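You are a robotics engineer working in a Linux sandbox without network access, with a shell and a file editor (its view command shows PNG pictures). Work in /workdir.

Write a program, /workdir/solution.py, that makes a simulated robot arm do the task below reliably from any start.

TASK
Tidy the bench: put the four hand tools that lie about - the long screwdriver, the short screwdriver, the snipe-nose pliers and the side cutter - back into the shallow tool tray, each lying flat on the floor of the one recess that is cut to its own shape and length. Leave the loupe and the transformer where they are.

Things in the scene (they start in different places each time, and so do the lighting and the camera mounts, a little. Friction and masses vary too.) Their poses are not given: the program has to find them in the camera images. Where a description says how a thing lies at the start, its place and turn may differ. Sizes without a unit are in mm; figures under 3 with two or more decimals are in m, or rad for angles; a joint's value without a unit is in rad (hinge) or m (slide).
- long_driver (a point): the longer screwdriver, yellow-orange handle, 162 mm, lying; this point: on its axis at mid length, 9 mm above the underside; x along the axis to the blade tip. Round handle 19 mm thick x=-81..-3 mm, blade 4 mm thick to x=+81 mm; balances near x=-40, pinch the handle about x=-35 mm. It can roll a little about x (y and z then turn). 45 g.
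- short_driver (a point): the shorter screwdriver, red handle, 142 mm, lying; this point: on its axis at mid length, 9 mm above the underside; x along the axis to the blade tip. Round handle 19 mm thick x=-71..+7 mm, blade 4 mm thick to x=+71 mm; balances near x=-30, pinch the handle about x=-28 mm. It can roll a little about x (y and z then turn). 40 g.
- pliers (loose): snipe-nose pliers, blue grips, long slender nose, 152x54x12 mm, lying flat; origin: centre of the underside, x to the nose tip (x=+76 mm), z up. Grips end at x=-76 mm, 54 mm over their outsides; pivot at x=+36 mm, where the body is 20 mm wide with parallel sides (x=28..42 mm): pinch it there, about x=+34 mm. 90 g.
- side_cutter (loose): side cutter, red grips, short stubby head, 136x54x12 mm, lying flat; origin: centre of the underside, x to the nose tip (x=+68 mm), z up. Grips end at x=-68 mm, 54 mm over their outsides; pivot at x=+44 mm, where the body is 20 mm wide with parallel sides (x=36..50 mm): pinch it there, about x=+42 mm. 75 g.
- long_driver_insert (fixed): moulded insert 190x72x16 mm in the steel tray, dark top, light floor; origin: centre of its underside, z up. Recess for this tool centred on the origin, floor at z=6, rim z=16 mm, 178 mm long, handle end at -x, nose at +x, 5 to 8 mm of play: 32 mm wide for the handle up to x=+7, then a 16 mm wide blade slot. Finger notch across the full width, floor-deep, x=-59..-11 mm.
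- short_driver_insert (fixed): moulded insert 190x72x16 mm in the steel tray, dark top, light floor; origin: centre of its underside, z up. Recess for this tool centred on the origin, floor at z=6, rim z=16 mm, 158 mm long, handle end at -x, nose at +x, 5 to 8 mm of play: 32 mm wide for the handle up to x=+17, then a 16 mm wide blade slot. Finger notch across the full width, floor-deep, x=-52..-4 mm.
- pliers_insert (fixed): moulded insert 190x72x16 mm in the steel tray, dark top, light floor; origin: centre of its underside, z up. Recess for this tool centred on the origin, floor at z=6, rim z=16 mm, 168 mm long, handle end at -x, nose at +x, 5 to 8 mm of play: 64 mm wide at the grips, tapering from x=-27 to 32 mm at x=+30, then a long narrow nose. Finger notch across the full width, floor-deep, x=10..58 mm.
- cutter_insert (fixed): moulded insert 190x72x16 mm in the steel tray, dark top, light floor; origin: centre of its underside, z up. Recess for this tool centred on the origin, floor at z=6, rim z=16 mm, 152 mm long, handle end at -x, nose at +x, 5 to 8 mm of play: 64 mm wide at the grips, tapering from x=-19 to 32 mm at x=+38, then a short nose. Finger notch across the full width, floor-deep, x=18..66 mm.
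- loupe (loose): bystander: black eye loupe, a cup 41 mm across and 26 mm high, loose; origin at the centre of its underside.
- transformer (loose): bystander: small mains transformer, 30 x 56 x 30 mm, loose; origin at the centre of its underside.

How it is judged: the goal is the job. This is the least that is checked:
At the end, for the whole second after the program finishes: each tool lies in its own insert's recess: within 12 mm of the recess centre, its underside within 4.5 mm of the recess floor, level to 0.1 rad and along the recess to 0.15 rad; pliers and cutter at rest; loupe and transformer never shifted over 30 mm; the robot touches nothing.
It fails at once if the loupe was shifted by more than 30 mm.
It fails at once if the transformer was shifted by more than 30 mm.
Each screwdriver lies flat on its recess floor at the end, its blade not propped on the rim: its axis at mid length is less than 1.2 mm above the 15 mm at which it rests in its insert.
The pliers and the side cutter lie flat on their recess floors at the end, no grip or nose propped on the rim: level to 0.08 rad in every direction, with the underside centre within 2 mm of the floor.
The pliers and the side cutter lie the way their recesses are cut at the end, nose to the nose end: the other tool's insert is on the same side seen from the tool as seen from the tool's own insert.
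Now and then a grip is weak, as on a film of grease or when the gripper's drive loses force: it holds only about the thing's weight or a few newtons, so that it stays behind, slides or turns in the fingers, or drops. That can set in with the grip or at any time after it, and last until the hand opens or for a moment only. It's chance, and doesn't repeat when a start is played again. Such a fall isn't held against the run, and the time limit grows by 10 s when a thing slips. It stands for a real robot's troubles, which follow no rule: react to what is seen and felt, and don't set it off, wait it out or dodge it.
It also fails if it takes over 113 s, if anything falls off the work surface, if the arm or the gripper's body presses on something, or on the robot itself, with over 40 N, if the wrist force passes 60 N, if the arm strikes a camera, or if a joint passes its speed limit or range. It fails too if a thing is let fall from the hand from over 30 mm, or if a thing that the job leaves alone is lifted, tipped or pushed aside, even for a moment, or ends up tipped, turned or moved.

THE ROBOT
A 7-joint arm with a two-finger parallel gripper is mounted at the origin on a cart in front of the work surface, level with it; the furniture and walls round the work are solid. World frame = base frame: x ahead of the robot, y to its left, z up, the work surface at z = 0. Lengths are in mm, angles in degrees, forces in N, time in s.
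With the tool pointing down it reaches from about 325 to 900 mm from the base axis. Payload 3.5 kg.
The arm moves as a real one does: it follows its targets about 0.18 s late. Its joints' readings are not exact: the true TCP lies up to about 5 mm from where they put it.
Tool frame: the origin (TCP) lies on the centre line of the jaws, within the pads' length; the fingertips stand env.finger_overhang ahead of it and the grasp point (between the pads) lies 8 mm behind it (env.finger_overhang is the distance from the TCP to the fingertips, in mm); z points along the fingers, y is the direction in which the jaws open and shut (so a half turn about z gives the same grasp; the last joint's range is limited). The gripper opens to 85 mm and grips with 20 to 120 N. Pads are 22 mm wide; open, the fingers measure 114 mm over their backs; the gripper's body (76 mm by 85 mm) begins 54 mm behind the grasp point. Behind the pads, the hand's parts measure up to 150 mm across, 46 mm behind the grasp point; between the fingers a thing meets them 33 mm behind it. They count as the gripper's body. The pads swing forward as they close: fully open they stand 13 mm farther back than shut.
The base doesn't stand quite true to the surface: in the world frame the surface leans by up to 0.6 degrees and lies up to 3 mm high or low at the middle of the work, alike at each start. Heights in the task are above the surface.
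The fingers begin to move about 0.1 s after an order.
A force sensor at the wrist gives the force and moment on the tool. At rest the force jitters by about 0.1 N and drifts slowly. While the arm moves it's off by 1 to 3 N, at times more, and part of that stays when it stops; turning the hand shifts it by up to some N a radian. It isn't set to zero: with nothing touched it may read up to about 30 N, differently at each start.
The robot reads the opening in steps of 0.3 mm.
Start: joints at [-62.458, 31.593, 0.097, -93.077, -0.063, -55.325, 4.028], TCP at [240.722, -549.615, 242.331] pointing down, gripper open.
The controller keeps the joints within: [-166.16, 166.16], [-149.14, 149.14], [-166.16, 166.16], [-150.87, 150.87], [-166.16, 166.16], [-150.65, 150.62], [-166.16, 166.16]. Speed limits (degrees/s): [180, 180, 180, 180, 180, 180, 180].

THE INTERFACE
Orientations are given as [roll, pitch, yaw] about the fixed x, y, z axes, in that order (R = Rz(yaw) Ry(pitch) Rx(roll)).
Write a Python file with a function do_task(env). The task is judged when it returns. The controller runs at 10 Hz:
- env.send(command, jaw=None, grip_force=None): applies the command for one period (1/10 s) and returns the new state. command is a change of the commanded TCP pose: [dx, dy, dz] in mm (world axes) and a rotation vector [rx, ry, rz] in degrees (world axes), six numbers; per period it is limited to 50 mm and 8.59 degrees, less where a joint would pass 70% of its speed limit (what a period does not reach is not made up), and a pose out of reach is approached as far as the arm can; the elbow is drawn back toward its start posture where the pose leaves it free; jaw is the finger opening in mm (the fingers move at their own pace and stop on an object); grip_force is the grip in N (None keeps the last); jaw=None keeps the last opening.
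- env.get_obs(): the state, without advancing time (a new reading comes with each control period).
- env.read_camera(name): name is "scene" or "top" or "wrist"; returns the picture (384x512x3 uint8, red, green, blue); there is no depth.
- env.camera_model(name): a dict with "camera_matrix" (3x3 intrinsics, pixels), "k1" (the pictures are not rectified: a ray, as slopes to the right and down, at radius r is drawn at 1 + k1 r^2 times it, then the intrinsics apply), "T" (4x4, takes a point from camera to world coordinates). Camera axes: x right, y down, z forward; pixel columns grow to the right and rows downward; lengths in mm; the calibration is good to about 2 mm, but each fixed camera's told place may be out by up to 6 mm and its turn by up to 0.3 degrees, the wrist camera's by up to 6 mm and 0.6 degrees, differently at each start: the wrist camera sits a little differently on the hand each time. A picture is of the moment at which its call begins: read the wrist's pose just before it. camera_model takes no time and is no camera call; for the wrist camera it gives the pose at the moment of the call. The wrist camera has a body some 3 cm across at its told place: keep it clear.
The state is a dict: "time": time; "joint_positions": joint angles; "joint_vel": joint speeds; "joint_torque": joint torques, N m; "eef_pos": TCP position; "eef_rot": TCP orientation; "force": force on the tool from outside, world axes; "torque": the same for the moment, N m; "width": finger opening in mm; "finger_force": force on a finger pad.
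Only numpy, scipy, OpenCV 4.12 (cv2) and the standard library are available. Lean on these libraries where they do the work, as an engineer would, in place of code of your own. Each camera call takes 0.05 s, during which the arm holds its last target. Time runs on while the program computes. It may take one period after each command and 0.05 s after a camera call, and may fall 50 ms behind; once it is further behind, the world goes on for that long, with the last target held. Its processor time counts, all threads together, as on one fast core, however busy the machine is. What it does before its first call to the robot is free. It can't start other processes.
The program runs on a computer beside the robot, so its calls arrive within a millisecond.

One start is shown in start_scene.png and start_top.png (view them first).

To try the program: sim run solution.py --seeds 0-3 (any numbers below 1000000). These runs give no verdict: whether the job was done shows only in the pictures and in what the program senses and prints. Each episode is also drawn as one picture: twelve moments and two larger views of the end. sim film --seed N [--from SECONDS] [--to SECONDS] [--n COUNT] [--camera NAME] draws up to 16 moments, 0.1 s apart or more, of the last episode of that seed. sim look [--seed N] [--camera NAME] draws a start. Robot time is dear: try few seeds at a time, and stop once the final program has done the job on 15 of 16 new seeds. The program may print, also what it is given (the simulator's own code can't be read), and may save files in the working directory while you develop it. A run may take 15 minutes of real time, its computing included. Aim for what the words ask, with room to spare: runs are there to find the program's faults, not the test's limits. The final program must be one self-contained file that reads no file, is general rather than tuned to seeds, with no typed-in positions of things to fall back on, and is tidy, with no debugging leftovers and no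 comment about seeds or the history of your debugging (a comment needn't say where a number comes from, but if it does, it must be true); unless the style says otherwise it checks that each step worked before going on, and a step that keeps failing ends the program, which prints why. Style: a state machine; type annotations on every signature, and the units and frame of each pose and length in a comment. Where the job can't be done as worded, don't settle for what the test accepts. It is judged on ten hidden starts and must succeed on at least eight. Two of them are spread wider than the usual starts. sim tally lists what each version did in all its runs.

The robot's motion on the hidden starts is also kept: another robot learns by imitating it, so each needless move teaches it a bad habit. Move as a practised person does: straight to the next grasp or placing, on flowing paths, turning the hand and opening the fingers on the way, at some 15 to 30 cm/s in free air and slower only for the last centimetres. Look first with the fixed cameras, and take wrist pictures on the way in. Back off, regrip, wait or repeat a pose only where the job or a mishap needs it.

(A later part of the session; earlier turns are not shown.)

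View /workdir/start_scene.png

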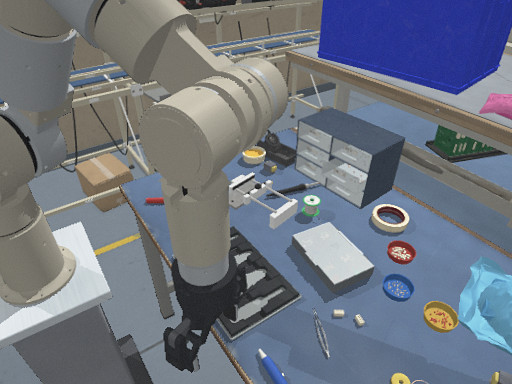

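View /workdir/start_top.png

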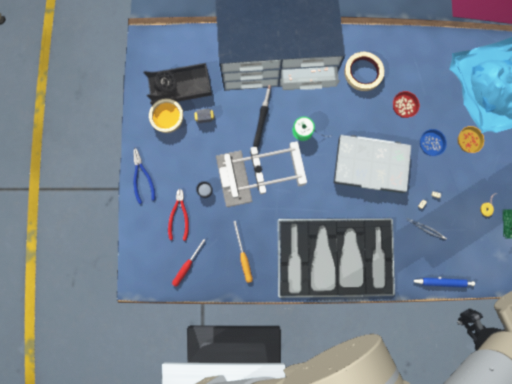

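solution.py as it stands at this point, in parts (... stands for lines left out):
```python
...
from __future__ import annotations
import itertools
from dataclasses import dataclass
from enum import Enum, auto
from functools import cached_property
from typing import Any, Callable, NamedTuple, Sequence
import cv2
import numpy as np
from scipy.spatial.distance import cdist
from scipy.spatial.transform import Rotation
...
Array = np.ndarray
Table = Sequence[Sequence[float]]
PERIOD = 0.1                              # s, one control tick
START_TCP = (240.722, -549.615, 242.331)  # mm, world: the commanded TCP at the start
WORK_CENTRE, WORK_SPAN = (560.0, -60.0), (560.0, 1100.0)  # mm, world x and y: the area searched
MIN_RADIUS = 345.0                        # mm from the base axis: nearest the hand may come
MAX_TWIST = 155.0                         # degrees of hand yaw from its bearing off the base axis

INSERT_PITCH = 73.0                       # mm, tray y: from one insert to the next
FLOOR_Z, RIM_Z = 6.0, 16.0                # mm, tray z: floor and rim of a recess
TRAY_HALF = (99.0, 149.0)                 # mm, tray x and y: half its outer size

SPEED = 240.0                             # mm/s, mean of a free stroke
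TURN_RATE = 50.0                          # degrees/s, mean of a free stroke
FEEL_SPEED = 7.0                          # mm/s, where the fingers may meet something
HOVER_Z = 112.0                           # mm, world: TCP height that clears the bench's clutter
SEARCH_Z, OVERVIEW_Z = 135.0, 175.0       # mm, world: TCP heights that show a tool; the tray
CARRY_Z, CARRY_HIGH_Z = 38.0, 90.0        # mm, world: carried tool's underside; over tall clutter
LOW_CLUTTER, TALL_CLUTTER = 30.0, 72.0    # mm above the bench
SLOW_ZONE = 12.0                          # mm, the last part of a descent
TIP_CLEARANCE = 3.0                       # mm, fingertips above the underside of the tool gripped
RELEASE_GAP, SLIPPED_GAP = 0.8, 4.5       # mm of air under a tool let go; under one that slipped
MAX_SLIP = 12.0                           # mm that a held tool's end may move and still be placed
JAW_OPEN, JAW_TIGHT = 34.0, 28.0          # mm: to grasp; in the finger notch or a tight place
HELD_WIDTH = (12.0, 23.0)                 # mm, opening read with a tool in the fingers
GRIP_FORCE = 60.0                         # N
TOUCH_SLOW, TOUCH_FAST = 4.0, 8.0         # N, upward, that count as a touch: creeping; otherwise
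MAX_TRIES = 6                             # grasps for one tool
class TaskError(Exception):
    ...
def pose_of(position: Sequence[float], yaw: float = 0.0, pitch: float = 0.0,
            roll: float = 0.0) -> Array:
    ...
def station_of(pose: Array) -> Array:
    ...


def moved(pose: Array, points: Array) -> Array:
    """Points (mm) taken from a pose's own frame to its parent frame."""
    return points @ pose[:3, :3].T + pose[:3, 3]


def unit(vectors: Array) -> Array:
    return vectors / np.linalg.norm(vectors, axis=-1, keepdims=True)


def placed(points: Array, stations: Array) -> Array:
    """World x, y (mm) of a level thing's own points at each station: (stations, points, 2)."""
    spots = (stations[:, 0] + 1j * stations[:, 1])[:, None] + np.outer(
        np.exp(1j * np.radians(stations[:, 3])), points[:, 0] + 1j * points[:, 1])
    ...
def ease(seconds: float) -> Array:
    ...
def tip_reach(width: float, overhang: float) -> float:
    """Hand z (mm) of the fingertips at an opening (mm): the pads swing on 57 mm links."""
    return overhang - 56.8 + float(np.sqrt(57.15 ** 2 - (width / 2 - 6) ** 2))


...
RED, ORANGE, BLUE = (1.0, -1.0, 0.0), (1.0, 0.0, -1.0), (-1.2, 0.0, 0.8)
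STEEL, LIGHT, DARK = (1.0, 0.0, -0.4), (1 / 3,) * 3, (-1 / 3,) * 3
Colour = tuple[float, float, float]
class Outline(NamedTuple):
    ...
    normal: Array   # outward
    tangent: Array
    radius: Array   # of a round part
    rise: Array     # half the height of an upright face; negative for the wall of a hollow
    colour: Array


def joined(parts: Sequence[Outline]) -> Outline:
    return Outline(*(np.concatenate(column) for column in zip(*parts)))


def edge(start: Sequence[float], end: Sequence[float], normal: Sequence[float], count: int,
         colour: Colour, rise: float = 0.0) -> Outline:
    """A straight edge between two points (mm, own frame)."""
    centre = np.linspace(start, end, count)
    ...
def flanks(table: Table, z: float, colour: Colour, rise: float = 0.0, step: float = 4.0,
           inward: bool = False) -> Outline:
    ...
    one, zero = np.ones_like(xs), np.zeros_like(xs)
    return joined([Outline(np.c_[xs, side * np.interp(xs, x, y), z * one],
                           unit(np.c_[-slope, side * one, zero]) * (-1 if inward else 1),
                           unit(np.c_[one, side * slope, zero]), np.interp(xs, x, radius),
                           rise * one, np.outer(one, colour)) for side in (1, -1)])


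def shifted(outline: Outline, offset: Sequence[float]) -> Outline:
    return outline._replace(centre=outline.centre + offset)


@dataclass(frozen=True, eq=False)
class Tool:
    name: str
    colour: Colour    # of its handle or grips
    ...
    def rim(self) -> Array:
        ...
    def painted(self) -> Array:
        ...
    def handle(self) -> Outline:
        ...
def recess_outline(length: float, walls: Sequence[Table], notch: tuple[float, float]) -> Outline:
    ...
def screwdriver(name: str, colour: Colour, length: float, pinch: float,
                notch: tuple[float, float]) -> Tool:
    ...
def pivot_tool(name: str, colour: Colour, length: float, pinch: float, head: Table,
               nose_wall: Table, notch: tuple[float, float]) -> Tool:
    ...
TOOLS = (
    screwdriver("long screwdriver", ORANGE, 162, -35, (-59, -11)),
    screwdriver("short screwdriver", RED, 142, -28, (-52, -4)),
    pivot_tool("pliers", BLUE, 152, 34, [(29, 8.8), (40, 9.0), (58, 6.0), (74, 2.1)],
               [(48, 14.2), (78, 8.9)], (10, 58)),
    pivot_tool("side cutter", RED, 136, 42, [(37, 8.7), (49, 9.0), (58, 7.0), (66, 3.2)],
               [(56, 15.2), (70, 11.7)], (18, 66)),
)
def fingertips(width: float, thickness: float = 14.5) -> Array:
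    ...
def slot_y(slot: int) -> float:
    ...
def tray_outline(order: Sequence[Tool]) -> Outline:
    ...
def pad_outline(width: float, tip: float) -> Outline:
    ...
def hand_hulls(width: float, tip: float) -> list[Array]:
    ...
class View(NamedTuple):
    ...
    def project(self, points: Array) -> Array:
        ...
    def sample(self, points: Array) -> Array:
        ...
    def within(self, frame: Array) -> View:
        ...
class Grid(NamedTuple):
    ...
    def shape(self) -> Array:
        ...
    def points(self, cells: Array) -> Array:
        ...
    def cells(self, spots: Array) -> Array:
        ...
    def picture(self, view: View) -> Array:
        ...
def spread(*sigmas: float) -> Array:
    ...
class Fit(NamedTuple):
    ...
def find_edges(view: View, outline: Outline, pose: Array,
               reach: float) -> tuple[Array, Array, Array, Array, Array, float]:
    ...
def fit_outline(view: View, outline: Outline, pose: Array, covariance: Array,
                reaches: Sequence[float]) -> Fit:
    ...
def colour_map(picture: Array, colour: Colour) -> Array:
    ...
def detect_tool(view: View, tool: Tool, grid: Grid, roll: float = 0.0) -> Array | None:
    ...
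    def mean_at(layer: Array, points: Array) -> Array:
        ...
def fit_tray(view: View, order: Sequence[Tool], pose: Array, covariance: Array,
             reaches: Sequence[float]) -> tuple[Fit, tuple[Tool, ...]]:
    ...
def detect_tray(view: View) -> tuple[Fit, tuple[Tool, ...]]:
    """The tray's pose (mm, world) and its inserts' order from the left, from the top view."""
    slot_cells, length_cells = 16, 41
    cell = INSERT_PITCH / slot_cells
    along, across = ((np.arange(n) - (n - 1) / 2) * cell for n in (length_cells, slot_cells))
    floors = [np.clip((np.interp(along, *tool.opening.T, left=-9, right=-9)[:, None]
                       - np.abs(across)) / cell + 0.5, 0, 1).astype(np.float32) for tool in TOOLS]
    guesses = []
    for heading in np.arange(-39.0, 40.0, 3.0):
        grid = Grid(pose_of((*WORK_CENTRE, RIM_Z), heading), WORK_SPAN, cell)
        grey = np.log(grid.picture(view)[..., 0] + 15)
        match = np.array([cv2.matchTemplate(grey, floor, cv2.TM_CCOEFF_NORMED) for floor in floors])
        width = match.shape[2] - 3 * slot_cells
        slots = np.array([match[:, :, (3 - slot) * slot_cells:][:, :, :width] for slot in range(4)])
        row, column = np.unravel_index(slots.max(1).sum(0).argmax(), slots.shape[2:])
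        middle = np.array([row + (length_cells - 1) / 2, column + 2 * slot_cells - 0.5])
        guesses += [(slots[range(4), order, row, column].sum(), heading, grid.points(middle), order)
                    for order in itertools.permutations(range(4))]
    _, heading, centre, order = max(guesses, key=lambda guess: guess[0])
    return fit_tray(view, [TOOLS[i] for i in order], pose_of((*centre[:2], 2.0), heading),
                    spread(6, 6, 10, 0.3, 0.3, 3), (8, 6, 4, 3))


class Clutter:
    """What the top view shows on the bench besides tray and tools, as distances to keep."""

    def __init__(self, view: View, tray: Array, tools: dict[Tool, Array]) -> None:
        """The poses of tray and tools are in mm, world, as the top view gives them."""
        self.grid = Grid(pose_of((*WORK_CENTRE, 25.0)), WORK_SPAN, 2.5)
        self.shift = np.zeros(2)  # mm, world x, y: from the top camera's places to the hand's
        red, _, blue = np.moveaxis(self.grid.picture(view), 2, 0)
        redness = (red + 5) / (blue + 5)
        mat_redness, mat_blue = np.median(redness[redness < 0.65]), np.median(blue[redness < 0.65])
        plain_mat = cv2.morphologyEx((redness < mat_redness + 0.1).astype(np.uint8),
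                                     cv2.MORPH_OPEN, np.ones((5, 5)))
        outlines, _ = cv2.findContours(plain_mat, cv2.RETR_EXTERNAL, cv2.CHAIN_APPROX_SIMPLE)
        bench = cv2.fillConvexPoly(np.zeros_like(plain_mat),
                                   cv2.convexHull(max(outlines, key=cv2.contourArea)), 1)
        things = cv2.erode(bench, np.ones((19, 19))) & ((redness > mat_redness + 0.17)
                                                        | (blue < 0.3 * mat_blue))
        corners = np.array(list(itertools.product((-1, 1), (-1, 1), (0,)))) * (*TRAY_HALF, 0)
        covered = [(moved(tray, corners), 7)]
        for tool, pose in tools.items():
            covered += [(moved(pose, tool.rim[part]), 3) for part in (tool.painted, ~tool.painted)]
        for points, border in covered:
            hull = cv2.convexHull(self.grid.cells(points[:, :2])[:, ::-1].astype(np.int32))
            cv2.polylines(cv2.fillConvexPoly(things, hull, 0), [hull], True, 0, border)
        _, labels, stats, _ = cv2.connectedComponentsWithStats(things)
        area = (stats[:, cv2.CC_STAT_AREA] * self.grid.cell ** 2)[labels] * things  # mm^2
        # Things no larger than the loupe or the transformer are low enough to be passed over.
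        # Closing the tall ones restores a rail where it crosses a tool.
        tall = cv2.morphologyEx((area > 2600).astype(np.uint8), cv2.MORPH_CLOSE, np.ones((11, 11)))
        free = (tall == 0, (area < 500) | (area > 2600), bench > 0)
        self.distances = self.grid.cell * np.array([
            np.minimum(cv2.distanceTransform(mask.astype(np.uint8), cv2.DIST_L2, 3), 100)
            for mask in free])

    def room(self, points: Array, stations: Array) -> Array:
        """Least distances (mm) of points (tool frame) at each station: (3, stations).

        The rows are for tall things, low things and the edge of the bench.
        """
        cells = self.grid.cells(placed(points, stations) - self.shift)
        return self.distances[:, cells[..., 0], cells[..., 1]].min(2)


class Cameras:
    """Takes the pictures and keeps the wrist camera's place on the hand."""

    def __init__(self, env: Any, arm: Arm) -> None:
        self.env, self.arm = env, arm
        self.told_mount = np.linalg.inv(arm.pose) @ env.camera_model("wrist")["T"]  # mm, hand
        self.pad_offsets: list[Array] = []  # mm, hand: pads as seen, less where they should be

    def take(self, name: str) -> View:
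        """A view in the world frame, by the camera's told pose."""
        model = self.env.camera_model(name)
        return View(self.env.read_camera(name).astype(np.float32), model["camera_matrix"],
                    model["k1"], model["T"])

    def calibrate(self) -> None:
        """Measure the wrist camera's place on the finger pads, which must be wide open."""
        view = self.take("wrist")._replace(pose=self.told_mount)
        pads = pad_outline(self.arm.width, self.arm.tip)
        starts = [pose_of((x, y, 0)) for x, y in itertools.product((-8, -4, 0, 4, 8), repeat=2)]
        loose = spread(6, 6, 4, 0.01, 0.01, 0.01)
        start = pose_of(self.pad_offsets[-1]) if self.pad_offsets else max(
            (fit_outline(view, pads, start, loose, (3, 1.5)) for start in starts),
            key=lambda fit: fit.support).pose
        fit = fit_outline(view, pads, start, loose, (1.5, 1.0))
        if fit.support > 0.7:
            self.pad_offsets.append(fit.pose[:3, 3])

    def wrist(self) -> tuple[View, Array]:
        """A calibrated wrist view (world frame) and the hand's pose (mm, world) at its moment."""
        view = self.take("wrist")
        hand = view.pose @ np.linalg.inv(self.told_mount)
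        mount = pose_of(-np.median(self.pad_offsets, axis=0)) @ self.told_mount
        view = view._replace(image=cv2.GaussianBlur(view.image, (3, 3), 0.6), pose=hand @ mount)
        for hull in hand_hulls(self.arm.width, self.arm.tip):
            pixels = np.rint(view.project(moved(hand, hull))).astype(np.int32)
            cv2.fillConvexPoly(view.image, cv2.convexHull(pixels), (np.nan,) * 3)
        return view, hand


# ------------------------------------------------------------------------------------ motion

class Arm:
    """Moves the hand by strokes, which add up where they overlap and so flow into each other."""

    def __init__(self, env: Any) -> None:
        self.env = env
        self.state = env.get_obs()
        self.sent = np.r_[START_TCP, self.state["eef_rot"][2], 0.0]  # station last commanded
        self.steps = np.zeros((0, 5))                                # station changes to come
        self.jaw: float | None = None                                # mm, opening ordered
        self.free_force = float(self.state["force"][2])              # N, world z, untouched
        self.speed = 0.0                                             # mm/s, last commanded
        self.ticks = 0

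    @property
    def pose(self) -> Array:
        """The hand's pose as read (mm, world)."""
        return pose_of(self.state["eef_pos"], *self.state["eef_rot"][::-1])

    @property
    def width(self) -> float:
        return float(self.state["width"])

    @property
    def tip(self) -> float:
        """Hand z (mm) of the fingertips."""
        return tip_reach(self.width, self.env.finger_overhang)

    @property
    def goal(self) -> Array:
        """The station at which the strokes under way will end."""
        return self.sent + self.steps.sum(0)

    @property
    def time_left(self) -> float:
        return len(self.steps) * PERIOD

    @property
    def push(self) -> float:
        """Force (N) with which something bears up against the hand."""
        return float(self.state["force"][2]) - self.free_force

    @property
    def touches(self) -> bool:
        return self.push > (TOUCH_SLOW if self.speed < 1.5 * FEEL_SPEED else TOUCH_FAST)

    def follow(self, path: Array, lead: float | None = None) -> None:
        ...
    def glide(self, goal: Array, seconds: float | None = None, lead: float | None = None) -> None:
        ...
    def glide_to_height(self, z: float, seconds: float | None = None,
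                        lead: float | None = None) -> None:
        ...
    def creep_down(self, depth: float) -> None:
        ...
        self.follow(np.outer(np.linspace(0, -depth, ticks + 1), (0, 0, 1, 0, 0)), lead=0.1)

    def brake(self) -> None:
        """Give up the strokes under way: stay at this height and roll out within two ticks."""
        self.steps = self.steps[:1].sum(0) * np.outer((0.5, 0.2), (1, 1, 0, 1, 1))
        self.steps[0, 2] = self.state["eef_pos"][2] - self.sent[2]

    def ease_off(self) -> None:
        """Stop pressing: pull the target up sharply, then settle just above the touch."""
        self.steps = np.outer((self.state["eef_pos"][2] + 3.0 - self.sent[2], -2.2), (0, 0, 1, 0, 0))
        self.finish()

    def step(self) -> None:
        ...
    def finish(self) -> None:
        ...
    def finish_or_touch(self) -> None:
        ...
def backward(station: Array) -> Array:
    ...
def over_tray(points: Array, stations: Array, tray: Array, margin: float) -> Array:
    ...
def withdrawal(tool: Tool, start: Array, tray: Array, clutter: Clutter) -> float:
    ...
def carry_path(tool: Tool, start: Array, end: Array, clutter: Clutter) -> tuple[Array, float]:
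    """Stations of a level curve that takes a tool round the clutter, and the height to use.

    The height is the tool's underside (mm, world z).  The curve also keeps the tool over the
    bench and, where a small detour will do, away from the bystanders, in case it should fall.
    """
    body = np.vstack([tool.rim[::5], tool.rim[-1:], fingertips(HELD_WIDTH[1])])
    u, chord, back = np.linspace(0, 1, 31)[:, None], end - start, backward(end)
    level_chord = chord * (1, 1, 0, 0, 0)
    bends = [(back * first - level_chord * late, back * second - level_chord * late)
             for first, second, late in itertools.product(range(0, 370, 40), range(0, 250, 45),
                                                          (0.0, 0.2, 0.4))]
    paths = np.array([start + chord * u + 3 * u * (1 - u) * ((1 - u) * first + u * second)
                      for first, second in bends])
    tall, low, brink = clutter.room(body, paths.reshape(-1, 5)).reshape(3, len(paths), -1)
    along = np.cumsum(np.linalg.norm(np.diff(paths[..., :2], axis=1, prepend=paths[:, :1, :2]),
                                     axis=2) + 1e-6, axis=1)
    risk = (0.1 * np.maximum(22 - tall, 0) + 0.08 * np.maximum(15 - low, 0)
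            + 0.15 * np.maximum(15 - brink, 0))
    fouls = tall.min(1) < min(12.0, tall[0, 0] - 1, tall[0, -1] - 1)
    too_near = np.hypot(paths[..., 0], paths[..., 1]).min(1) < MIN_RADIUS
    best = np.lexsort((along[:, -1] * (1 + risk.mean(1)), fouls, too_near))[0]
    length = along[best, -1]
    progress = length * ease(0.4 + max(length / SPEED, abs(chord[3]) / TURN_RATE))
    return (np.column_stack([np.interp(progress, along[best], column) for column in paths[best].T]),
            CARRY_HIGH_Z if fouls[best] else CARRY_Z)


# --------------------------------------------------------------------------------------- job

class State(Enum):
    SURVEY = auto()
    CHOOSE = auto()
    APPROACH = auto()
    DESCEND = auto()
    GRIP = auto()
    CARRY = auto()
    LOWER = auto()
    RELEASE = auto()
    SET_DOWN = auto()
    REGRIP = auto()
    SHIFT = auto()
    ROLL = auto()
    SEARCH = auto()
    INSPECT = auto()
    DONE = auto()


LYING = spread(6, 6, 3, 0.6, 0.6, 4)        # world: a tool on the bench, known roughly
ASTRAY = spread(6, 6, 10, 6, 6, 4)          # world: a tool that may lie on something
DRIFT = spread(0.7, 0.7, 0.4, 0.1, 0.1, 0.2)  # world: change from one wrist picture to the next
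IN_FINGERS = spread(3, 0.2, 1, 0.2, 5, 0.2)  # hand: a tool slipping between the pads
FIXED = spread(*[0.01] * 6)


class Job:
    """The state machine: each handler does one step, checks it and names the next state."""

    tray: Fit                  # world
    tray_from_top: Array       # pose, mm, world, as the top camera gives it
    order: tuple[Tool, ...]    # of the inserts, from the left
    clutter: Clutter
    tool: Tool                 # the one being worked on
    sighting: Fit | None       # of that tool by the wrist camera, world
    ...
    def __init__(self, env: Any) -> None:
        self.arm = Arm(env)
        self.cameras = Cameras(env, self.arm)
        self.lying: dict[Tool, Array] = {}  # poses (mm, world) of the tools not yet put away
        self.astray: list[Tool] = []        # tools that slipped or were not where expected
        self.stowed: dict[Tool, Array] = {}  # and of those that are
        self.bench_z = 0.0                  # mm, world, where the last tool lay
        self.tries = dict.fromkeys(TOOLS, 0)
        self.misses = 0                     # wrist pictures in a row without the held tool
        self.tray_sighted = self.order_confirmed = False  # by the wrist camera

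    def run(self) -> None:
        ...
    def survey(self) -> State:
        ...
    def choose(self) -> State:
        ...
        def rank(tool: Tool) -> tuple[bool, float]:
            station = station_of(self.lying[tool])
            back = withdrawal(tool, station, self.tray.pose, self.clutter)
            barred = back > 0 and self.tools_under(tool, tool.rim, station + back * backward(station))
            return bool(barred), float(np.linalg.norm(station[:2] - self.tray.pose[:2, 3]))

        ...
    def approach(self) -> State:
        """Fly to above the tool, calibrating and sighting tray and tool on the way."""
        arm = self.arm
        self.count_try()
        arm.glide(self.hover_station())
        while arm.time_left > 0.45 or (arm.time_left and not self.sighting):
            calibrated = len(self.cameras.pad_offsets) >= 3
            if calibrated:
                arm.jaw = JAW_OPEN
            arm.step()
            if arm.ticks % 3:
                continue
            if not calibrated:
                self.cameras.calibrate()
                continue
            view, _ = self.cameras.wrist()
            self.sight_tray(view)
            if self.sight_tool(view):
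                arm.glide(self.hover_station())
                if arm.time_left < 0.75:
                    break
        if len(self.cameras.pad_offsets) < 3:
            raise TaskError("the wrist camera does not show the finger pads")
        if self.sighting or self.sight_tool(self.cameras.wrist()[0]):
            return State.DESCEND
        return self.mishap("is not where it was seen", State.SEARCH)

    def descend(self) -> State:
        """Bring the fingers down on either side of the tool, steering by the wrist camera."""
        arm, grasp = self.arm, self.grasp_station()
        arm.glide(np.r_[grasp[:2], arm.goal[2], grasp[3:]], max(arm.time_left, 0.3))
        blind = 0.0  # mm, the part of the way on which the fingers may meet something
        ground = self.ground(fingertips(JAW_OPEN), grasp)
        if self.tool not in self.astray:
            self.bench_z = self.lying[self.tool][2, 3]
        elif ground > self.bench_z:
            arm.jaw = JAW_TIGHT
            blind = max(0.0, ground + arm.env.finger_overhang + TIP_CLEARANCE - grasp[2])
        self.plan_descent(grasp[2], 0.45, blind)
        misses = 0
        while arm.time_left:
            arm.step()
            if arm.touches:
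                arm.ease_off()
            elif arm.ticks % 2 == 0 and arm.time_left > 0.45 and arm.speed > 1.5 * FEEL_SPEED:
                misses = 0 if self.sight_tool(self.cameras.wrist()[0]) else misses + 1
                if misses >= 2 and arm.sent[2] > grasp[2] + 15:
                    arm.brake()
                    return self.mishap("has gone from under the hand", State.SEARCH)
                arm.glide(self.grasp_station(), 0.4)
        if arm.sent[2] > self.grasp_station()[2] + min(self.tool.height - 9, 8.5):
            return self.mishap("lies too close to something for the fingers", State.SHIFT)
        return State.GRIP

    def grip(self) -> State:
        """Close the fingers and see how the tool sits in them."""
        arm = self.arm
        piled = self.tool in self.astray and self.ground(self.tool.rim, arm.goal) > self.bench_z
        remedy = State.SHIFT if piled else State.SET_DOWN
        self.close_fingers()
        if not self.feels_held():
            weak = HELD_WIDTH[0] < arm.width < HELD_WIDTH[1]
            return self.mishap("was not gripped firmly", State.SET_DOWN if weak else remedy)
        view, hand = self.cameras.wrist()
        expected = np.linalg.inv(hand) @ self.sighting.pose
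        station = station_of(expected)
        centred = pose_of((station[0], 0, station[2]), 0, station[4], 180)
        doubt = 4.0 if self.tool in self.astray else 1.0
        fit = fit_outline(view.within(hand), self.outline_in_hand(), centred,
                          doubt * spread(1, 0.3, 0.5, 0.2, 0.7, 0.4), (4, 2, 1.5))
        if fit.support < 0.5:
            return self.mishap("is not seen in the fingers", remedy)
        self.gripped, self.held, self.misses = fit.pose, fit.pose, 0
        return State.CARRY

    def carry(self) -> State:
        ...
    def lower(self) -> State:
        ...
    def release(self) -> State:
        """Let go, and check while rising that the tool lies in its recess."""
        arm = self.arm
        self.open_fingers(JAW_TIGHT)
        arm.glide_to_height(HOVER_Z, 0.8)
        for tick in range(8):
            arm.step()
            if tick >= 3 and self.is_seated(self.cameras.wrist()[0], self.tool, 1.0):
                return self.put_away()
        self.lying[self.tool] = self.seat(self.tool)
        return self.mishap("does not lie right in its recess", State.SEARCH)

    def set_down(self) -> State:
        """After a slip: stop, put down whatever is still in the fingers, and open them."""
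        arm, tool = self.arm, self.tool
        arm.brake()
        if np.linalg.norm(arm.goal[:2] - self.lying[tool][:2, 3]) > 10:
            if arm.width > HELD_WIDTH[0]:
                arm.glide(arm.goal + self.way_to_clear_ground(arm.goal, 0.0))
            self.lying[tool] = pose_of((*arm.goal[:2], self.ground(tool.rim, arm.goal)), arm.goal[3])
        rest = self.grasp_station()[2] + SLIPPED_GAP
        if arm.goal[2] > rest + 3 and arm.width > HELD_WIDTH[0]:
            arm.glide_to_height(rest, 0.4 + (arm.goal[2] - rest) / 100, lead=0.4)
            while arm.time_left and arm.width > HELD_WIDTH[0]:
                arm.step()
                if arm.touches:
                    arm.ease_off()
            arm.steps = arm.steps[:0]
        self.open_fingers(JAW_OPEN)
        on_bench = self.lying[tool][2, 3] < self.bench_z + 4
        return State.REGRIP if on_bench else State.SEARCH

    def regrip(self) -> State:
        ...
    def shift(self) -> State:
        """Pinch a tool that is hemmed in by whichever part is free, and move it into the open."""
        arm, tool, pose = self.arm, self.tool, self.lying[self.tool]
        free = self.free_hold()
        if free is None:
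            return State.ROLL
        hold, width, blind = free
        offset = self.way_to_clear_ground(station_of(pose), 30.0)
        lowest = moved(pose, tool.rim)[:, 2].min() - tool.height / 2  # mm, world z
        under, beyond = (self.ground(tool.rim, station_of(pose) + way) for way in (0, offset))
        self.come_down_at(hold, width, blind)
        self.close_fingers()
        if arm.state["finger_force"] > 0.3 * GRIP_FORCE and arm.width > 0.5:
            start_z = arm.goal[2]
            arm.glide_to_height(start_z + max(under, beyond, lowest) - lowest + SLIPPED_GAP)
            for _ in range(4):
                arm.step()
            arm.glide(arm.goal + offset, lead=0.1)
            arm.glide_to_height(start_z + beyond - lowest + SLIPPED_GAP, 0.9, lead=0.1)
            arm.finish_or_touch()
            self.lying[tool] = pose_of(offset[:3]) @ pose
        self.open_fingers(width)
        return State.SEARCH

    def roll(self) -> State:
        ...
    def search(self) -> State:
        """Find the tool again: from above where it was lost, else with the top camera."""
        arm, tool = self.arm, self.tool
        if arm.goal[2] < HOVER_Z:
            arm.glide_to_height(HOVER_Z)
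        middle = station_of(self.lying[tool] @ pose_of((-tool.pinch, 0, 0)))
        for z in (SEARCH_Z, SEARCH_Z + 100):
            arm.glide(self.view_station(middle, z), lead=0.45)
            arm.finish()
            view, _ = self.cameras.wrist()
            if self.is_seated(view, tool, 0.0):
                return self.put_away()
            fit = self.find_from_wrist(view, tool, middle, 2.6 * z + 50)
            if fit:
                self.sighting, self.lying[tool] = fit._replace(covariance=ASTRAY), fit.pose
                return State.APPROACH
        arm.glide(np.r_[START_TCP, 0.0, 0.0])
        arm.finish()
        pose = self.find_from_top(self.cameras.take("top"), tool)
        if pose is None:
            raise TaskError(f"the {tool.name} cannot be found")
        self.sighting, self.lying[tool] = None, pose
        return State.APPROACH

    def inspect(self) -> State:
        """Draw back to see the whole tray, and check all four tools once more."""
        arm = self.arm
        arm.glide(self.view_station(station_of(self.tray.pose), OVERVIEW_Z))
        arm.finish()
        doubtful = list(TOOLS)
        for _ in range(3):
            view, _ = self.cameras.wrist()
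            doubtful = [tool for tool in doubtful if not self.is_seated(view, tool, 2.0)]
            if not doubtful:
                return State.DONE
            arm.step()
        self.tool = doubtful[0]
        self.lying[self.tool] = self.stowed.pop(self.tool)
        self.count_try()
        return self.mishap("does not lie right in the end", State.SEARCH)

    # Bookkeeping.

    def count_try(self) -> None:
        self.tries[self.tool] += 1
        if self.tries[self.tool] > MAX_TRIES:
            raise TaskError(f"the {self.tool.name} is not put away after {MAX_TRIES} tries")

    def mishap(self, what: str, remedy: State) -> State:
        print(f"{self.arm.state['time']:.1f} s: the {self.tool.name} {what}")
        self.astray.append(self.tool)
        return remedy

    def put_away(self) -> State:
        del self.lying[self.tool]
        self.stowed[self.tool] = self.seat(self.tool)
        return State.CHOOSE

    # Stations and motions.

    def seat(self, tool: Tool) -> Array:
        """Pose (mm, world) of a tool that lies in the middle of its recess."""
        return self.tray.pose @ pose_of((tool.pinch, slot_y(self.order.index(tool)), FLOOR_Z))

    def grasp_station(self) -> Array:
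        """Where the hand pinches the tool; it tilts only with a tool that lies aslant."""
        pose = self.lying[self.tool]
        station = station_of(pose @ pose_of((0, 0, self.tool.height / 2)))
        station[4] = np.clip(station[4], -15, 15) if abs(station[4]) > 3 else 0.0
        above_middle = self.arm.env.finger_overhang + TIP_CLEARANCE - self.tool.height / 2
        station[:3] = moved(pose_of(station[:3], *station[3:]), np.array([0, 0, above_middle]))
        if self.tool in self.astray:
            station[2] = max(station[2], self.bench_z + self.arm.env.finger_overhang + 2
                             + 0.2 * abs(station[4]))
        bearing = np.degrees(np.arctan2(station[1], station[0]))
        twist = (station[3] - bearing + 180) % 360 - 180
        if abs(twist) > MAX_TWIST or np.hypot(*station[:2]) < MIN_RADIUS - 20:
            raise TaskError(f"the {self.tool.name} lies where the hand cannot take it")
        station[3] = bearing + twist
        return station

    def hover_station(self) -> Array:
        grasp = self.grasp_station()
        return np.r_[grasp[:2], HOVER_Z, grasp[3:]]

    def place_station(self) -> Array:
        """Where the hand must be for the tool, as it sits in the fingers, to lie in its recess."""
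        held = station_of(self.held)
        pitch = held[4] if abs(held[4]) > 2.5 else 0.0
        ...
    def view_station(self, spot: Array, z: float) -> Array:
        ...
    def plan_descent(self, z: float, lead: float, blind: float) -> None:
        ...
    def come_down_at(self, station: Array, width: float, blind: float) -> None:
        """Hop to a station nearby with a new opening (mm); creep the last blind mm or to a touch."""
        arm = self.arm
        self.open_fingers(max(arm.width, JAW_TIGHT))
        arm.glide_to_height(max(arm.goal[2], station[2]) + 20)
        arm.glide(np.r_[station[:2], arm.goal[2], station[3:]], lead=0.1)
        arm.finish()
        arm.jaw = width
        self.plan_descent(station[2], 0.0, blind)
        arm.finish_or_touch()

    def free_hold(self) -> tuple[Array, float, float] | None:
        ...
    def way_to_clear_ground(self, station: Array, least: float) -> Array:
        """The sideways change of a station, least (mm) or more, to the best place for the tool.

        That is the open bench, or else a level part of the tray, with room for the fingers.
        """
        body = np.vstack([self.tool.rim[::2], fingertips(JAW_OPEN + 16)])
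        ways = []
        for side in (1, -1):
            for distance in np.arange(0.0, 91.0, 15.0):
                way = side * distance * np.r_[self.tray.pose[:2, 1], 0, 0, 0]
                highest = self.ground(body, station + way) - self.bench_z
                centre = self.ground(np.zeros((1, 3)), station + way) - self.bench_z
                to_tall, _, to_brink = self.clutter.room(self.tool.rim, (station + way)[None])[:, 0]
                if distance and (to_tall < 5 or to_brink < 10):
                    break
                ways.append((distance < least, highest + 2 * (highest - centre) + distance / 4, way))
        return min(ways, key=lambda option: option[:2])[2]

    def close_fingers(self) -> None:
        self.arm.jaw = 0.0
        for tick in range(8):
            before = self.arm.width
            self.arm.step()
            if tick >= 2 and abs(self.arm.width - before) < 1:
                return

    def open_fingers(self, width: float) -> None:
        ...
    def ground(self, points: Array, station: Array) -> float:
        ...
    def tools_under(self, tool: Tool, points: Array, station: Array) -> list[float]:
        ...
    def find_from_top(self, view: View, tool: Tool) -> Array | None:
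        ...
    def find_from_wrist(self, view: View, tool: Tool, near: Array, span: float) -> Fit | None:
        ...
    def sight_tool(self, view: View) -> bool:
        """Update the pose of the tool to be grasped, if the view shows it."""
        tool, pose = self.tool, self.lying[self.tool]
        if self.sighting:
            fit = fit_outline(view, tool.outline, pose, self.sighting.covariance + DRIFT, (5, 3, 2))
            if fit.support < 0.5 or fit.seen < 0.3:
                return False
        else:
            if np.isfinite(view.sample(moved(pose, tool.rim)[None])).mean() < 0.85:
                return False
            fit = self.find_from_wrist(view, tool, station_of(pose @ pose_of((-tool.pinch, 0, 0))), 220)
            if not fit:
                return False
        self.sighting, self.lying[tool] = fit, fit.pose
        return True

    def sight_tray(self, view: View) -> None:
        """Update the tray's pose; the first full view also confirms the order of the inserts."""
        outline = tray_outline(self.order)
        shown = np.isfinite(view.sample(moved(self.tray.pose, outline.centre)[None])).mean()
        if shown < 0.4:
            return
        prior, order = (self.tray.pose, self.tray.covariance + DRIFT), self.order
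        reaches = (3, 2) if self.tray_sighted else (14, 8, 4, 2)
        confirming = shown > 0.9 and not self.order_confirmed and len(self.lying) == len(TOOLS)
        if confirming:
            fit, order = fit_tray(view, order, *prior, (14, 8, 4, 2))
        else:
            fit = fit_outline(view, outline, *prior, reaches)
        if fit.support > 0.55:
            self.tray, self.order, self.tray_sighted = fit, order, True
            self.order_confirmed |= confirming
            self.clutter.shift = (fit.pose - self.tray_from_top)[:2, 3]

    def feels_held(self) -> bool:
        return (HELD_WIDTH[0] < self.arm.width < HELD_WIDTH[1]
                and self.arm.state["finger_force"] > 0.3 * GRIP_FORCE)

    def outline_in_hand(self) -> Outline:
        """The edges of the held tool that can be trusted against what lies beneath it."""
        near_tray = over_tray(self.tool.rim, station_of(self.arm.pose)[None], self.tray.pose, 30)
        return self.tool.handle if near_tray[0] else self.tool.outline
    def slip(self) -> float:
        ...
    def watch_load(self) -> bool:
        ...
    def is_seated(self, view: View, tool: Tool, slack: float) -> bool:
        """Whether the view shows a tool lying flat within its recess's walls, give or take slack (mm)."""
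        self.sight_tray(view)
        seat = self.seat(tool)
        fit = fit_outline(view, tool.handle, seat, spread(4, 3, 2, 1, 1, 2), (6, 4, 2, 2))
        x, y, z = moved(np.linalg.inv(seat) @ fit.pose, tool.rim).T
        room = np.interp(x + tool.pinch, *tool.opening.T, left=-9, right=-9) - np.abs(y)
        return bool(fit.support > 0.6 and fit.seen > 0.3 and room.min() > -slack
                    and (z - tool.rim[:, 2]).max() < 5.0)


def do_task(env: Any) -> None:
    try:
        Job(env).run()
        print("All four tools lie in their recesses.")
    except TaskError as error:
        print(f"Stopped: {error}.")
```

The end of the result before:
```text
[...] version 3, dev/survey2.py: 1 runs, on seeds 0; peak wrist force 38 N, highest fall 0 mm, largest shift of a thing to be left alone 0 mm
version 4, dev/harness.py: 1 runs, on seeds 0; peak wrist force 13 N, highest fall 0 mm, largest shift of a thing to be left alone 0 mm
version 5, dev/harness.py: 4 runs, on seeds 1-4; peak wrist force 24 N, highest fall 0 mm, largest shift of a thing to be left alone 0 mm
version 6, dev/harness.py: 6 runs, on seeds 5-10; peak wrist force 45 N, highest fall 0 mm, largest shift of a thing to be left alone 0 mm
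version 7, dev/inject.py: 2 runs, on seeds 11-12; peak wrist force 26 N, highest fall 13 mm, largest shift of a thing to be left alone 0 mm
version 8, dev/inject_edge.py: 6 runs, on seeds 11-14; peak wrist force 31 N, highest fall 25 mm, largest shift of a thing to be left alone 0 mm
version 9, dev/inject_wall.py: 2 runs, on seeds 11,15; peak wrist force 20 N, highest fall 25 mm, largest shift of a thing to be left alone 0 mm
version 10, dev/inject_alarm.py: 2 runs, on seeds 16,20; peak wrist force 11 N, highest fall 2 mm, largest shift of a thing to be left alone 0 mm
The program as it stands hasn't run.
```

```bash
cd /workdir && cat dev/a10.py; ls data/r_*.pkl | wc -l; cat > dev/a11.py <<'E'
import pickle,glob,numpy as np
np.set_printoptions(precision=1,suppress=True,linewidth=170)
for f in sorted(glob.glob('data/r_*.pkl')):
    try: L=pickle.load(open(f,'rb'))
    except Exception as e: print(f,e); continue
    st=L['states']; out=[]; seen=set()
    tray=[r[0][2,3] for i,n,fn,r,_,_ in L['fits'] if n=='tray' and fn=='sight_tray' and r[2]>.55]
    for k,(t,s,name) in enumerate(st):
        if s=='grip' and name not in seen:
            seen.add(name)
            fs=[r for i,n,fn,r,_,_ in L['fits'] if n==name and fn in('sight_tool','find_from_wrist') and L['pics'][i][1]['time']<=t]
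            tz=[r[0][2,3] for i,n,fn,r,_,_ in L['fits'] if n=='tray' and fn in('sight_tray',) and r[2]>.55 and L['pics'][i][1]['time']<=t]
            g=[r for i,n,fn,r,_,_ in L['fits'] if n==name and fn=='grip']
            if fs: out.append('%s(%d,%d) z%.1f tr%s g%.1f'%(name[:6],fs[-1][0][0,3],fs[-1][0][1,3],fs[-1][0][2,3],'%.1f'%tz[-1] if tz else '-',g[0][0][2,3] if g else -1))
    print(f[7:-4],'%.1f'%np.median(tray),' | '.join(out))
E
python3 dev/a11.py
```

```text
from common import *
import sys; sys.path.insert(0,'/workdir'); import solution as S
np.set_printoptions(precision=1,suppress=True,linewidth=170)
T={t.name:t for t in S.TOOLS}
for f in sorted(glob.glob('data/r_*')):
    L=pickle.load(open(f,'rb')); seen=set(); seq={}
    for i,name,fn,r,vp,pts in L['fits']:
        if fn=='grip': seen.add(name)
        if name not in seen and fn in('find_from_wrist','sight_tool'): seq.setdefault(name,[]).append((i,r,vp))
    row=[]
    for name,q in seq.items():
        zs=[]
        for i,r,vp in q[-4:]:
            n,o,m,im,st=L['pics'][i]; im=cv2.imdecode(im,1) if im.ndim<3 else im
            v=S.View(cv2.GaussianBlur(im.astype(np.float32),(3,3),.6),m['camera_matrix'],m['k1'],vp)
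            H=m['T']@np.linalg.inv(np.linalg.inv(hand(L['pics'][1][1]))@L['pics'][1][2]['T'])
            for h in S.hand_hulls(o['width'],S.tip_reach(o['width'],11)): cv2.fillConvexPoly(v.image,cv2.convexHull(np.rint(v.project(S.moved(H,h))).astype(np.int32)),(np.nan,)*3)
            p=r[0].copy(); p[:3,:3]=S.pose_of((0,0,0),S.station_of(p)[3])[:3,:3]
            zs.append(S.fit_outline(v,T[name].outline,p,S.spread(6,6,4,.3,.3,4),(4,3,2,2)).pose[2,3])
        row.append('%s %.1f s%.2f %s'%(name[:2],q[-1][1][0][2,3],q[0][1][2],np.array(zs)))
    print(f[-11:-4],' | '.join(row))
19
2162039 3.6 side c(508,12) z2.5 tr3.1 g14.6 | short (616,68) z2.8 tr2.9 g14.6 | pliers(525,117) z1.9 tr2.8 g14.5 | long s(390,218) z0.7 tr3.0 g14.5
2167948 3.2 short (440,-53) z1.4 tr3.1 g14.6 | side c(500,86) z-0.2 tr3.2 g14.4 | pliers(671,128) z1.0 tr3.1 g14.6 | long s(363,206) z0.1 tr3.8 g14.4
2168074 3.0 long s(418,-70) z1.2 tr2.5 g14.5 | short (396,40) z1.0 tr3.1 g14.5 | pliers(624,85) z0.8 tr3.4 g14.6 | side c(559,232) z0.2 tr3.9 g14.7
2168501 3.3 short (405,-48) z1.4 tr2.9 g14.6 | long s(536,64) z1.7 tr3.1 g14.7 | pliers(462,179) z0.4 tr2.9 g14.5 | side c(709,190) z1.9 tr4.0 g14.5
2169836 3.5 short (420,-6) z0.4 tr3.2 g14.7 | pliers(456,61) z1.1 tr4.0 g14.5 | side c(644,67) z0.5 tr4.2 g14.7 | long s(506,174) z0.5 tr4.0 g14.7
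2169904 2.7 short (385,-81) z1.1 tr2.6 g14.7 | long s(495,62) z1.2 tr2.1 g14.5 | side c(577,114) z1.1 tr2.3 g14.6 | pliers(623,222) z1.9 tr2.6 g14.7
2170958 3.9 long s(461,-83) z-0.2 tr3.4 g14.5 | side c(525,90) z1.0 tr3.8 g14.4 | pliers(730,84) z1.6 tr3.7 g14.5 | short (511,198) z1.0 tr3.9 g14.6
2174979 4.0 side c(482,12) z-1.4 tr2.3 g14.5
2176027 3.6 side c(504,16) z1.6 tr3.3 g14.6 | short (515,93) z2.1 tr3.4 g14.6 | long s(549,171) z1.8 tr3.4 g14.6 | pliers(468,211) z1.4 tr3.6 g14.5
2179388 3.5 side c(482,12) z-1.4 tr2.3 g14.5
2179842 3.2 pliers(461,63) z-0.2 tr3.3 g14.5
2180625 3.4 side c(504,16) z1.6 tr3.3 g14.6 | short (515,93) z2.1 tr3.3 g14.6 | long s(549,171) z1.8 tr3.4 g14.6 | pliers(468,211) z1.3 tr3.4 g14.5
2184628 3.0 long s(459,-31) z1.4 tr2.9 g14.6 | pliers(462,63) z0.3 tr3.1 g14.5 | side c(619,64) z0.6 tr2.4 g14.6 | short (388,243) z-0.4 tr3.4 g14.6
2184644 3.1 side c(525,-111) z2.0 tr2.7 g14.6 | long s(417,51) z1.4 tr2.6 g14.6 | short (622,168) z2.6 tr3.2 g14.6 | pliers(442,212) z1.3 tr3.0 g14.6
2186117 4.2 side c(482,12) z-1.4 tr2.3 g14.5 | long s(460,123) z-0.6 tr3.6 g14.5 | pliers(520,202) z0.9 tr4.5 g14.6 | short (613,242) z0.6 tr4.4 g14.5
2190009 4.0 side c(482,12) z-1.4 tr2.3 g14.5 | long s(460,123) z-0.5 tr3.9 g14.3 | pliers(520,202) z0.9 tr4.1 g14.6 | short (613,242) z0.5 tr4.8 g14.5
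2190293 4.6 side c(516,-55) z2.8 tr- g14.6 | long s(506,92) z1.2 tr5.7 g14.6 | pliers(493,148) z4.7 tr3.9 g14.6 | short (540,250) z1.1 tr5.3 g14.6
2192433 3.4 pliers(531,8) z2.0 tr3.4 g14.7 | side c(471,93) z1.8 tr3.7 g14.6 | short (562,103) z2.2 tr3.4 g14.6 | long s(568,187) z2.1 tr3.0 g14.6
2193361 3.3 pliers(456,-22) z0.0 tr2.9 g14.4 | side c(629,91) z0.8 tr3.1 g14.5 | long s(433,131) z0.7 tr3.8 g14.6 | short (642,242) z2.1 tr3.8 g14.6
```

```bash
cd /workdir && cp solution.py dev/solution_v10.py && cat > /tmp/e.py <<'E'
exec(open('/workdir/dev/ed.py').read())
rep('''TRAY_HALF = (99.0, 149.0)                 # mm, tray x and y: half its outer size
''','''TRAY_HALF = (99.0, 149.0)                 # mm, tray x and y: half its outer size
TRAY_BOTTOM = 2.2                         # mm, from the bench up to the inserts' underside
BENCH_DOUBT = (4.0, 1.3)                  # mm, of the bench's height: before, after seeing the tray
''')
rep('''at an opening (mm): the pads swing on 57 mm links."""''','''at an opening (mm): the pads swing forward as they close."""''')
rep('''def unit(vectors: Array) -> Array:
''','''def unit(vectors: Array) -> Array:
    """Vectors scaled to length 1."""
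''')
rep('''def joined(parts: Sequence[Outline]) -> Outline:
''','''def joined(parts: Sequence[Outline]) -> Outline:
    """One outline from parts that share a frame."""
''')
rep('''def shifted(outline: Outline, offset: Sequence[float]) -> Outline:
''','''def shifted(outline: Outline, offset: Sequence[float]) -> Outline:
    """An outline moved by an offset (mm, own frame)."""
''')
rep('''TOOLS = (
''','''# Lengths in mm; x is counted from a tool's mid length toward its nose.
TOOLS = (
''')
rep('''        self.steps = np.outer((self.state["eef_pos"][2] + 3.0 - self.sent[2], -2.2), (0, 0, 1, 0, 0))
''','''        rise = self.state["eef_pos"][2] + 3.0 - self.sent[2]  # mm, world z
        self.steps = np.outer((rise, -2.2), (0, 0, 1, 0, 0))
''')
rep('''    def width(self) -> float:
''','''    def width(self) -> float:
        """The fingers' opening as read (mm)."""
''')
rep('''    def time_left(self) -> float:
''','''    def time_left(self) -> float:
        """Time (s) until the strokes under way end."""
''')
rep('''    def touches(self) -> bool:
''','''    def touches(self) -> bool:
        """Whether the push is more than the sensor's error at this speed."""
''')
rep('''    def ease_off(self)''','''    def halt(self) -> None:
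        """Drop the strokes under way."""
        self.steps = self.steps[:0]

    def ease_off(self)''')
between('LYING = spread(','class Job:','''LYING = spread(6, 6, 3, 0.6, 0.6, 4)          # world: a tool on the bench, known roughly
ASTRAY = spread(6, 6, 10, 6, 6, 4)            # world: a tool that may lie on something
DRIFT = spread(0.7, 0.7, 0.4, 0.1, 0.1, 0.2)  # world: change from one wrist picture to the next
IN_FINGERS = spread(3, 0.2, 1, 0.2, 5, 0.2)   # hand: a tool slipping between the pads
FIXED = spread(*[0.01] * 6)                   # hand: a tool that has not moved in the fingers


''')
rep('tray: Fit                  # world','tray: Fit                  # mm, world')
rep('by the wrist camera, world','by the wrist camera, mm, world')
between('        self.lying: dict[Tool, Array] = {}','    def run(','''        self.lying: dict[Tool, Array] = {}   # poses (mm, world) of the tools still to put away
        self.stowed: dict[Tool, Array] = {}  # poses (mm, world) of the tools in their recesses
        self.astray: set[Tool] = set()       # tools that slipped or were not where expected
        self.bench_z = 0.0                   # mm, world
        self.tries = dict.fromkeys(TOOLS, 0)
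        self.misses = 0                      # wrist pictures in a row without the held tool
        self.tray_sighted = self.order_confirmed = False  # by the wrist camera

''')
rep('self.astray.append(self.tool)','self.astray.add(self.tool)')
rep('''            barred = back > 0 and self.tools_under(tool, tool.rim, station + back * backward(station))
            return bool(barred), float''','''            drawn_back = station + back * backward(station)
            barred = back > 0 and self.tools_under(tool, tool.rim, drawn_back)
            return bool(barred), float''')
between('        blind = 0.0  # mm, the part of the way','        self.plan_descent(grasp[2]','''        if self.ground(fingertips(JAW_OPEN + 8), grasp) > self.bench_z:
            arm.jaw = JAW_TIGHT
        blind = 0.0  # mm, the part of the way on which the fingers may meet something
        ground = self.ground(fingertips(JAW_OPEN), grasp)
        if self.tool in self.astray and ground > self.bench_z:
            blind = max(0.0, ground + arm.env.finger_overhang + TIP_CLEARANCE - grasp[2])
''')
between('        if np.linalg.norm(arm.goal[:2] - self.lying[tool][:2, 3]) > 10:','        self.open_fingers(JAW_OPEN)\n        on_bench','''        if np.linalg.norm(arm.goal[:2] - self.lying[tool][:2, 3]) > 10:
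            underside = arm.goal[2] - arm.env.finger_overhang - TIP_CLEARANCE  # mm, world z
            if arm.width > HELD_WIDTH[0] and underside > self.bench_z + 25:
                arm.glide(arm.goal + self.way_to_clear_ground(arm.goal, 0.0))
            ground = min(self.ground(tool.rim, arm.goal), underside)
            self.lying[tool] = pose_of((*arm.goal[:2], ground), arm.goal[3])
        rest = self.grasp_station()[2] + SLIPPED_GAP  # mm, world z of the TCP
        if arm.width > HELD_WIDTH[0]:
            if arm.goal[2] > rest + 3:
                arm.glide_to_height(rest, 0.4 + (arm.goal[2] - rest) / 100, lead=0.4)
            while arm.time_left and arm.width > HELD_WIDTH[0]:
                arm.step()
                if arm.touches:
                    arm.ease_off()
            arm.halt()
''')
rep('"""Pinch a tool that is hemmed in by whichever part is free, and move it into the open."""','"""Pinch any free part of a tool that is hemmed in, and move the tool into the open."""')
rep('''        """Hop to a station nearby with a new opening (mm); creep the last blind mm or to a touch."""''','''        """Hop to a station nearby with a new opening (mm), creeping down the last blind mm."""''')
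rep('''                ways.append((distance < least, highest + 2 * (highest - centre) + distance / 4, way))''','''                cost = highest + 2 * (highest - centre) + distance / 4
                ways.append((distance < least, cost, way))''')
rep('''            fit = self.find_from_wrist(view, tool, station_of(pose @ pose_of((-tool.pinch, 0, 0))), 220)
            if not fit:
                return False
''','''            fit = self.find_from_wrist(view, tool, self.middle(), 220)
            if not fit:
                return False
        if tool not in self.astray:
            # It lies on the bench, whose height the tray gives better than one blurred picture.
            doubt, height = BENCH_DOUBT[self.tray_sighted], fit.pose[2, 3] - self.bench_z
            excess = height - np.clip(height, -doubt, doubt)
            fit.pose[:3, 3] -= excess * fit.covariance[:3, 2] / fit.covariance[2, 2]
''')
rep('''        middle = station_of(self.lying[tool] @ pose_of((-tool.pinch, 0, 0)))
''','''        middle = self.middle()
''')
rep('''    def grasp_station(self)''','''    def middle(self) -> Array:
        """The station of the tool's mid length, as it is believed to lie."""
        return station_of(self.lying[self.tool] @ pose_of((-self.tool.pinch, 0, 0)))

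    def grasp_station(self)''')
rep('''    def hover_station(self) -> Array:
''','''    def hover_station(self) -> Array:
        """The station above the grasp from which the descent begins."""
''')
rep('''            self.order_confirmed |= confirming
''','''            self.order_confirmed |= confirming
            self.bench_z = fit.pose[2, 3] - TRAY_BOTTOM
''')
rep('''"""Whether the view shows a tool lying flat within its recess's walls, give or take slack (mm)."""''','''"""Whether the view shows a tool flat between its recess's walls, to within slack (mm)."""''')
rep('''    def feels_held(self) -> bool:
''','''    def feels_held(self) -> bool:
        """Whether the fingers press firmly on something as wide as a tool."""
''')
rep('''    def close_fingers(self) -> None:
''','''    def close_fingers(self) -> None:
        """Close the fingers until they stop."""
''')
rep('''    def count_try(self) -> None:
''','''    def count_try(self) -> None:
        """Count a try at the tool, and give up after too many."""
''')
rep('''remedy: State) -> State:
''','''remedy: State) -> State:
        """Report what went wrong with the tool, and go on to the remedy."""
''')
rep('''    def put_away(self) -> State:
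''','''    def put_away(self) -> State:
        """Note that the tool lies in its recess, and go on to the next."""
''')
rep('f"the {self.tool.name} is not put away after','f"{self.tool.name}: not put away after')
rep('print(f"{self.arm.state[\'time\']:.1f} s: the {self.tool.name} {what}")','print(f"{self.arm.state[\'time\']:.1f} s, {self.tool.name}: {what}")')
rep('f"the {self.tool.name} lies where the hand cannot take it"','f"{self.tool.name}: out of the hand\'s reach"')
rep('f"the {tool.name} cannot be found"','f"{tool.name}: nowhere to be seen"')
for a,b in [("is not where it was seen","not where it was seen"),("has gone from under the hand","gone from under the hand"),("lies too close to something for the fingers","no room for the fingers"),("was not gripped firmly","not gripped firmly"),("is not seen in the fingers","not seen in the fingers"),("does not lie right in its recess","not lying right in its recess"),("does not lie right in the end","not lying right at the last check")]:
    rep('"%s"'%a,'"%s"'%b)
rep('''def do_task(env: Any) -> None:
''','''def do_task(env: Any) -> None:
    """Tidy the bench, or say why it cannot be done."""
''')
done()
E
python3 /tmp/e.py; awk 'length>100{print FILENAME": "FNR": "length}' solution.py; python3 -m pyflakes solution.py 2>&1 | head; python3 - <<'E'
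import ast,re
s=open('/workdir/solution.py').read(); t=ast.parse(s)
for n in ast.walk(t):
    if isinstance(n,ast.FunctionDef):
        if n.returns is None or any(a.annotation is None and a.arg!='self' for a in n.args.args): print('ann',n.name)
        if not ast.get_docstring(n): print('nodoc',n.name)
names=set(re.findall(r'\b[A-Za-z_]\w+\b',s))
for n in ast.walk(t):
    if isinstance(n,(ast.FunctionDef,ast.ClassDef)) and len(re.findall(r'\b%s\b'%n.name,s))<2: print('unused',n.name)
for n in names:
    if n.isupper() and len(re.findall(r'\b%s\b'%n,s))<2: print('unused',n)
E
sim run dev/harness.py --seeds 21-23 | grep -v drawn
```

```text
nodoc shape
nodoc mean_at
nodoc __init__
nodoc __init__
nodoc __init__
nodoc run
nodoc rank
unused do_task
unused CHAIN_APPROX_SIMPLE
unused MORPH_CLOSE
unused INTER_LINEAR
unused DIST_L2
unused RETR_EXTERNAL
unused CC_STAT_AREA
unused MORPH_OPEN
unused TM_CCOEFF_NORMED
unused MORPH_TOPHAT
seed 21: ran (36.49 s, 0.34 s of it while the program computed)
  peaks (forces smoothed over 0.04 s; joint_speed as a share of its limit): {'wrist_N': 9.33, 'joint_speed': 0.22}
  printed:
    All four tools lie in their recesses.
    [(0.0, 'approach'), (8.8, 'approach'), (17.4, 'approach'), (25.9, 'approach'), (34.2, 'inspect')]
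    pads [ 0.8  0.3 -1.8] max push (13.3, 'grip', 5.0)
       long screwdriver [ 0.1 -0.4 -0.1  0.  -0.2] 1.0
       short screwdriver [ 0.9 -0.5 -0.1 -0.2 -0.1] 1.0
       pliers [ 0.7 -0.2 -0.  -0.1 -0.2] 1.0
       side cutter [ 1.5 -0.8 -0.4 -0.4 -0.1] 1.0
    /workdir/data/r_2198212.pkl
seed 22: ran (38.95 s, 0.35 s of it while the program computed)
  peaks (forces smoothed over 0.04 s; joint_speed as a share of its limit): {'wrist_N': 9.35, 'joint_speed': 0.21}
  printed:
    19.3 s, side cutter: slipped on the way
    20.7 s, side cutter: slipped on the way
    All four tools lie in their recesses.
    [(0.0, 'approach'), (7.8, 'approach'), (14.9, 'approach'), (19.3, 'set_down'), (19.8, 'regrip'), (20.7, 'set_down'), (21.2, 'regrip'), (26.4, 'approach'), (36.4, 'inspect')]
    pads [-3.4  0.9  1.6] max push (13.2, 'grip', 4.8)
       long screwdriver [-0.2  0.4 -0.2 -0.  -0.3] 1.0
       short screwdriver [-0.3 -0.2 -0.6 -0.2 -0.3] 0.98
       pliers [-0.3 -0.1 -0.7 -0.1 -0.5] 1.0
       side cutter [-0.8 -0.2 -0.4 -0.  -0.2] 1.0
    /workdir/data/r_2198641.pkl
seed 23: ran (41.38 s, 0.38 s of it while the program computed)
  peaks (forces smoothed over 0.04 s; joint_speed as a share of its limit): {'wrist_N': 13.47, 'joint_speed': 0.25}
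  printed:
    5.7 s, pliers: slipped on the way
    All four tools lie in their recesses.
    [(0.0, 'approach'), (5.7, 'set_down'), (6.2, 'regrip'), (10.7, 'approach'), (19.6, 'approach'), (29.8, 'approach'), (38.9, 'inspect')]
    pads [-2.7  0.6 -5.3] max push (18.0, 'set_down', 6.0)
       long screwdriver [ 0.1 -0.1  0.1 -0.1  0.1] 1.0
       short screwdriver [ 0.  -0.3  0.5 -0.   0.1] 1.0
       pliers [-0.9 -0.4  0.1  0.   0.1] 1.0
       side cutter [-1.5 -1.5  0.5  0.3  0.3] 1.0
    /workdir/data/r_2198400.pkl
3 run
```

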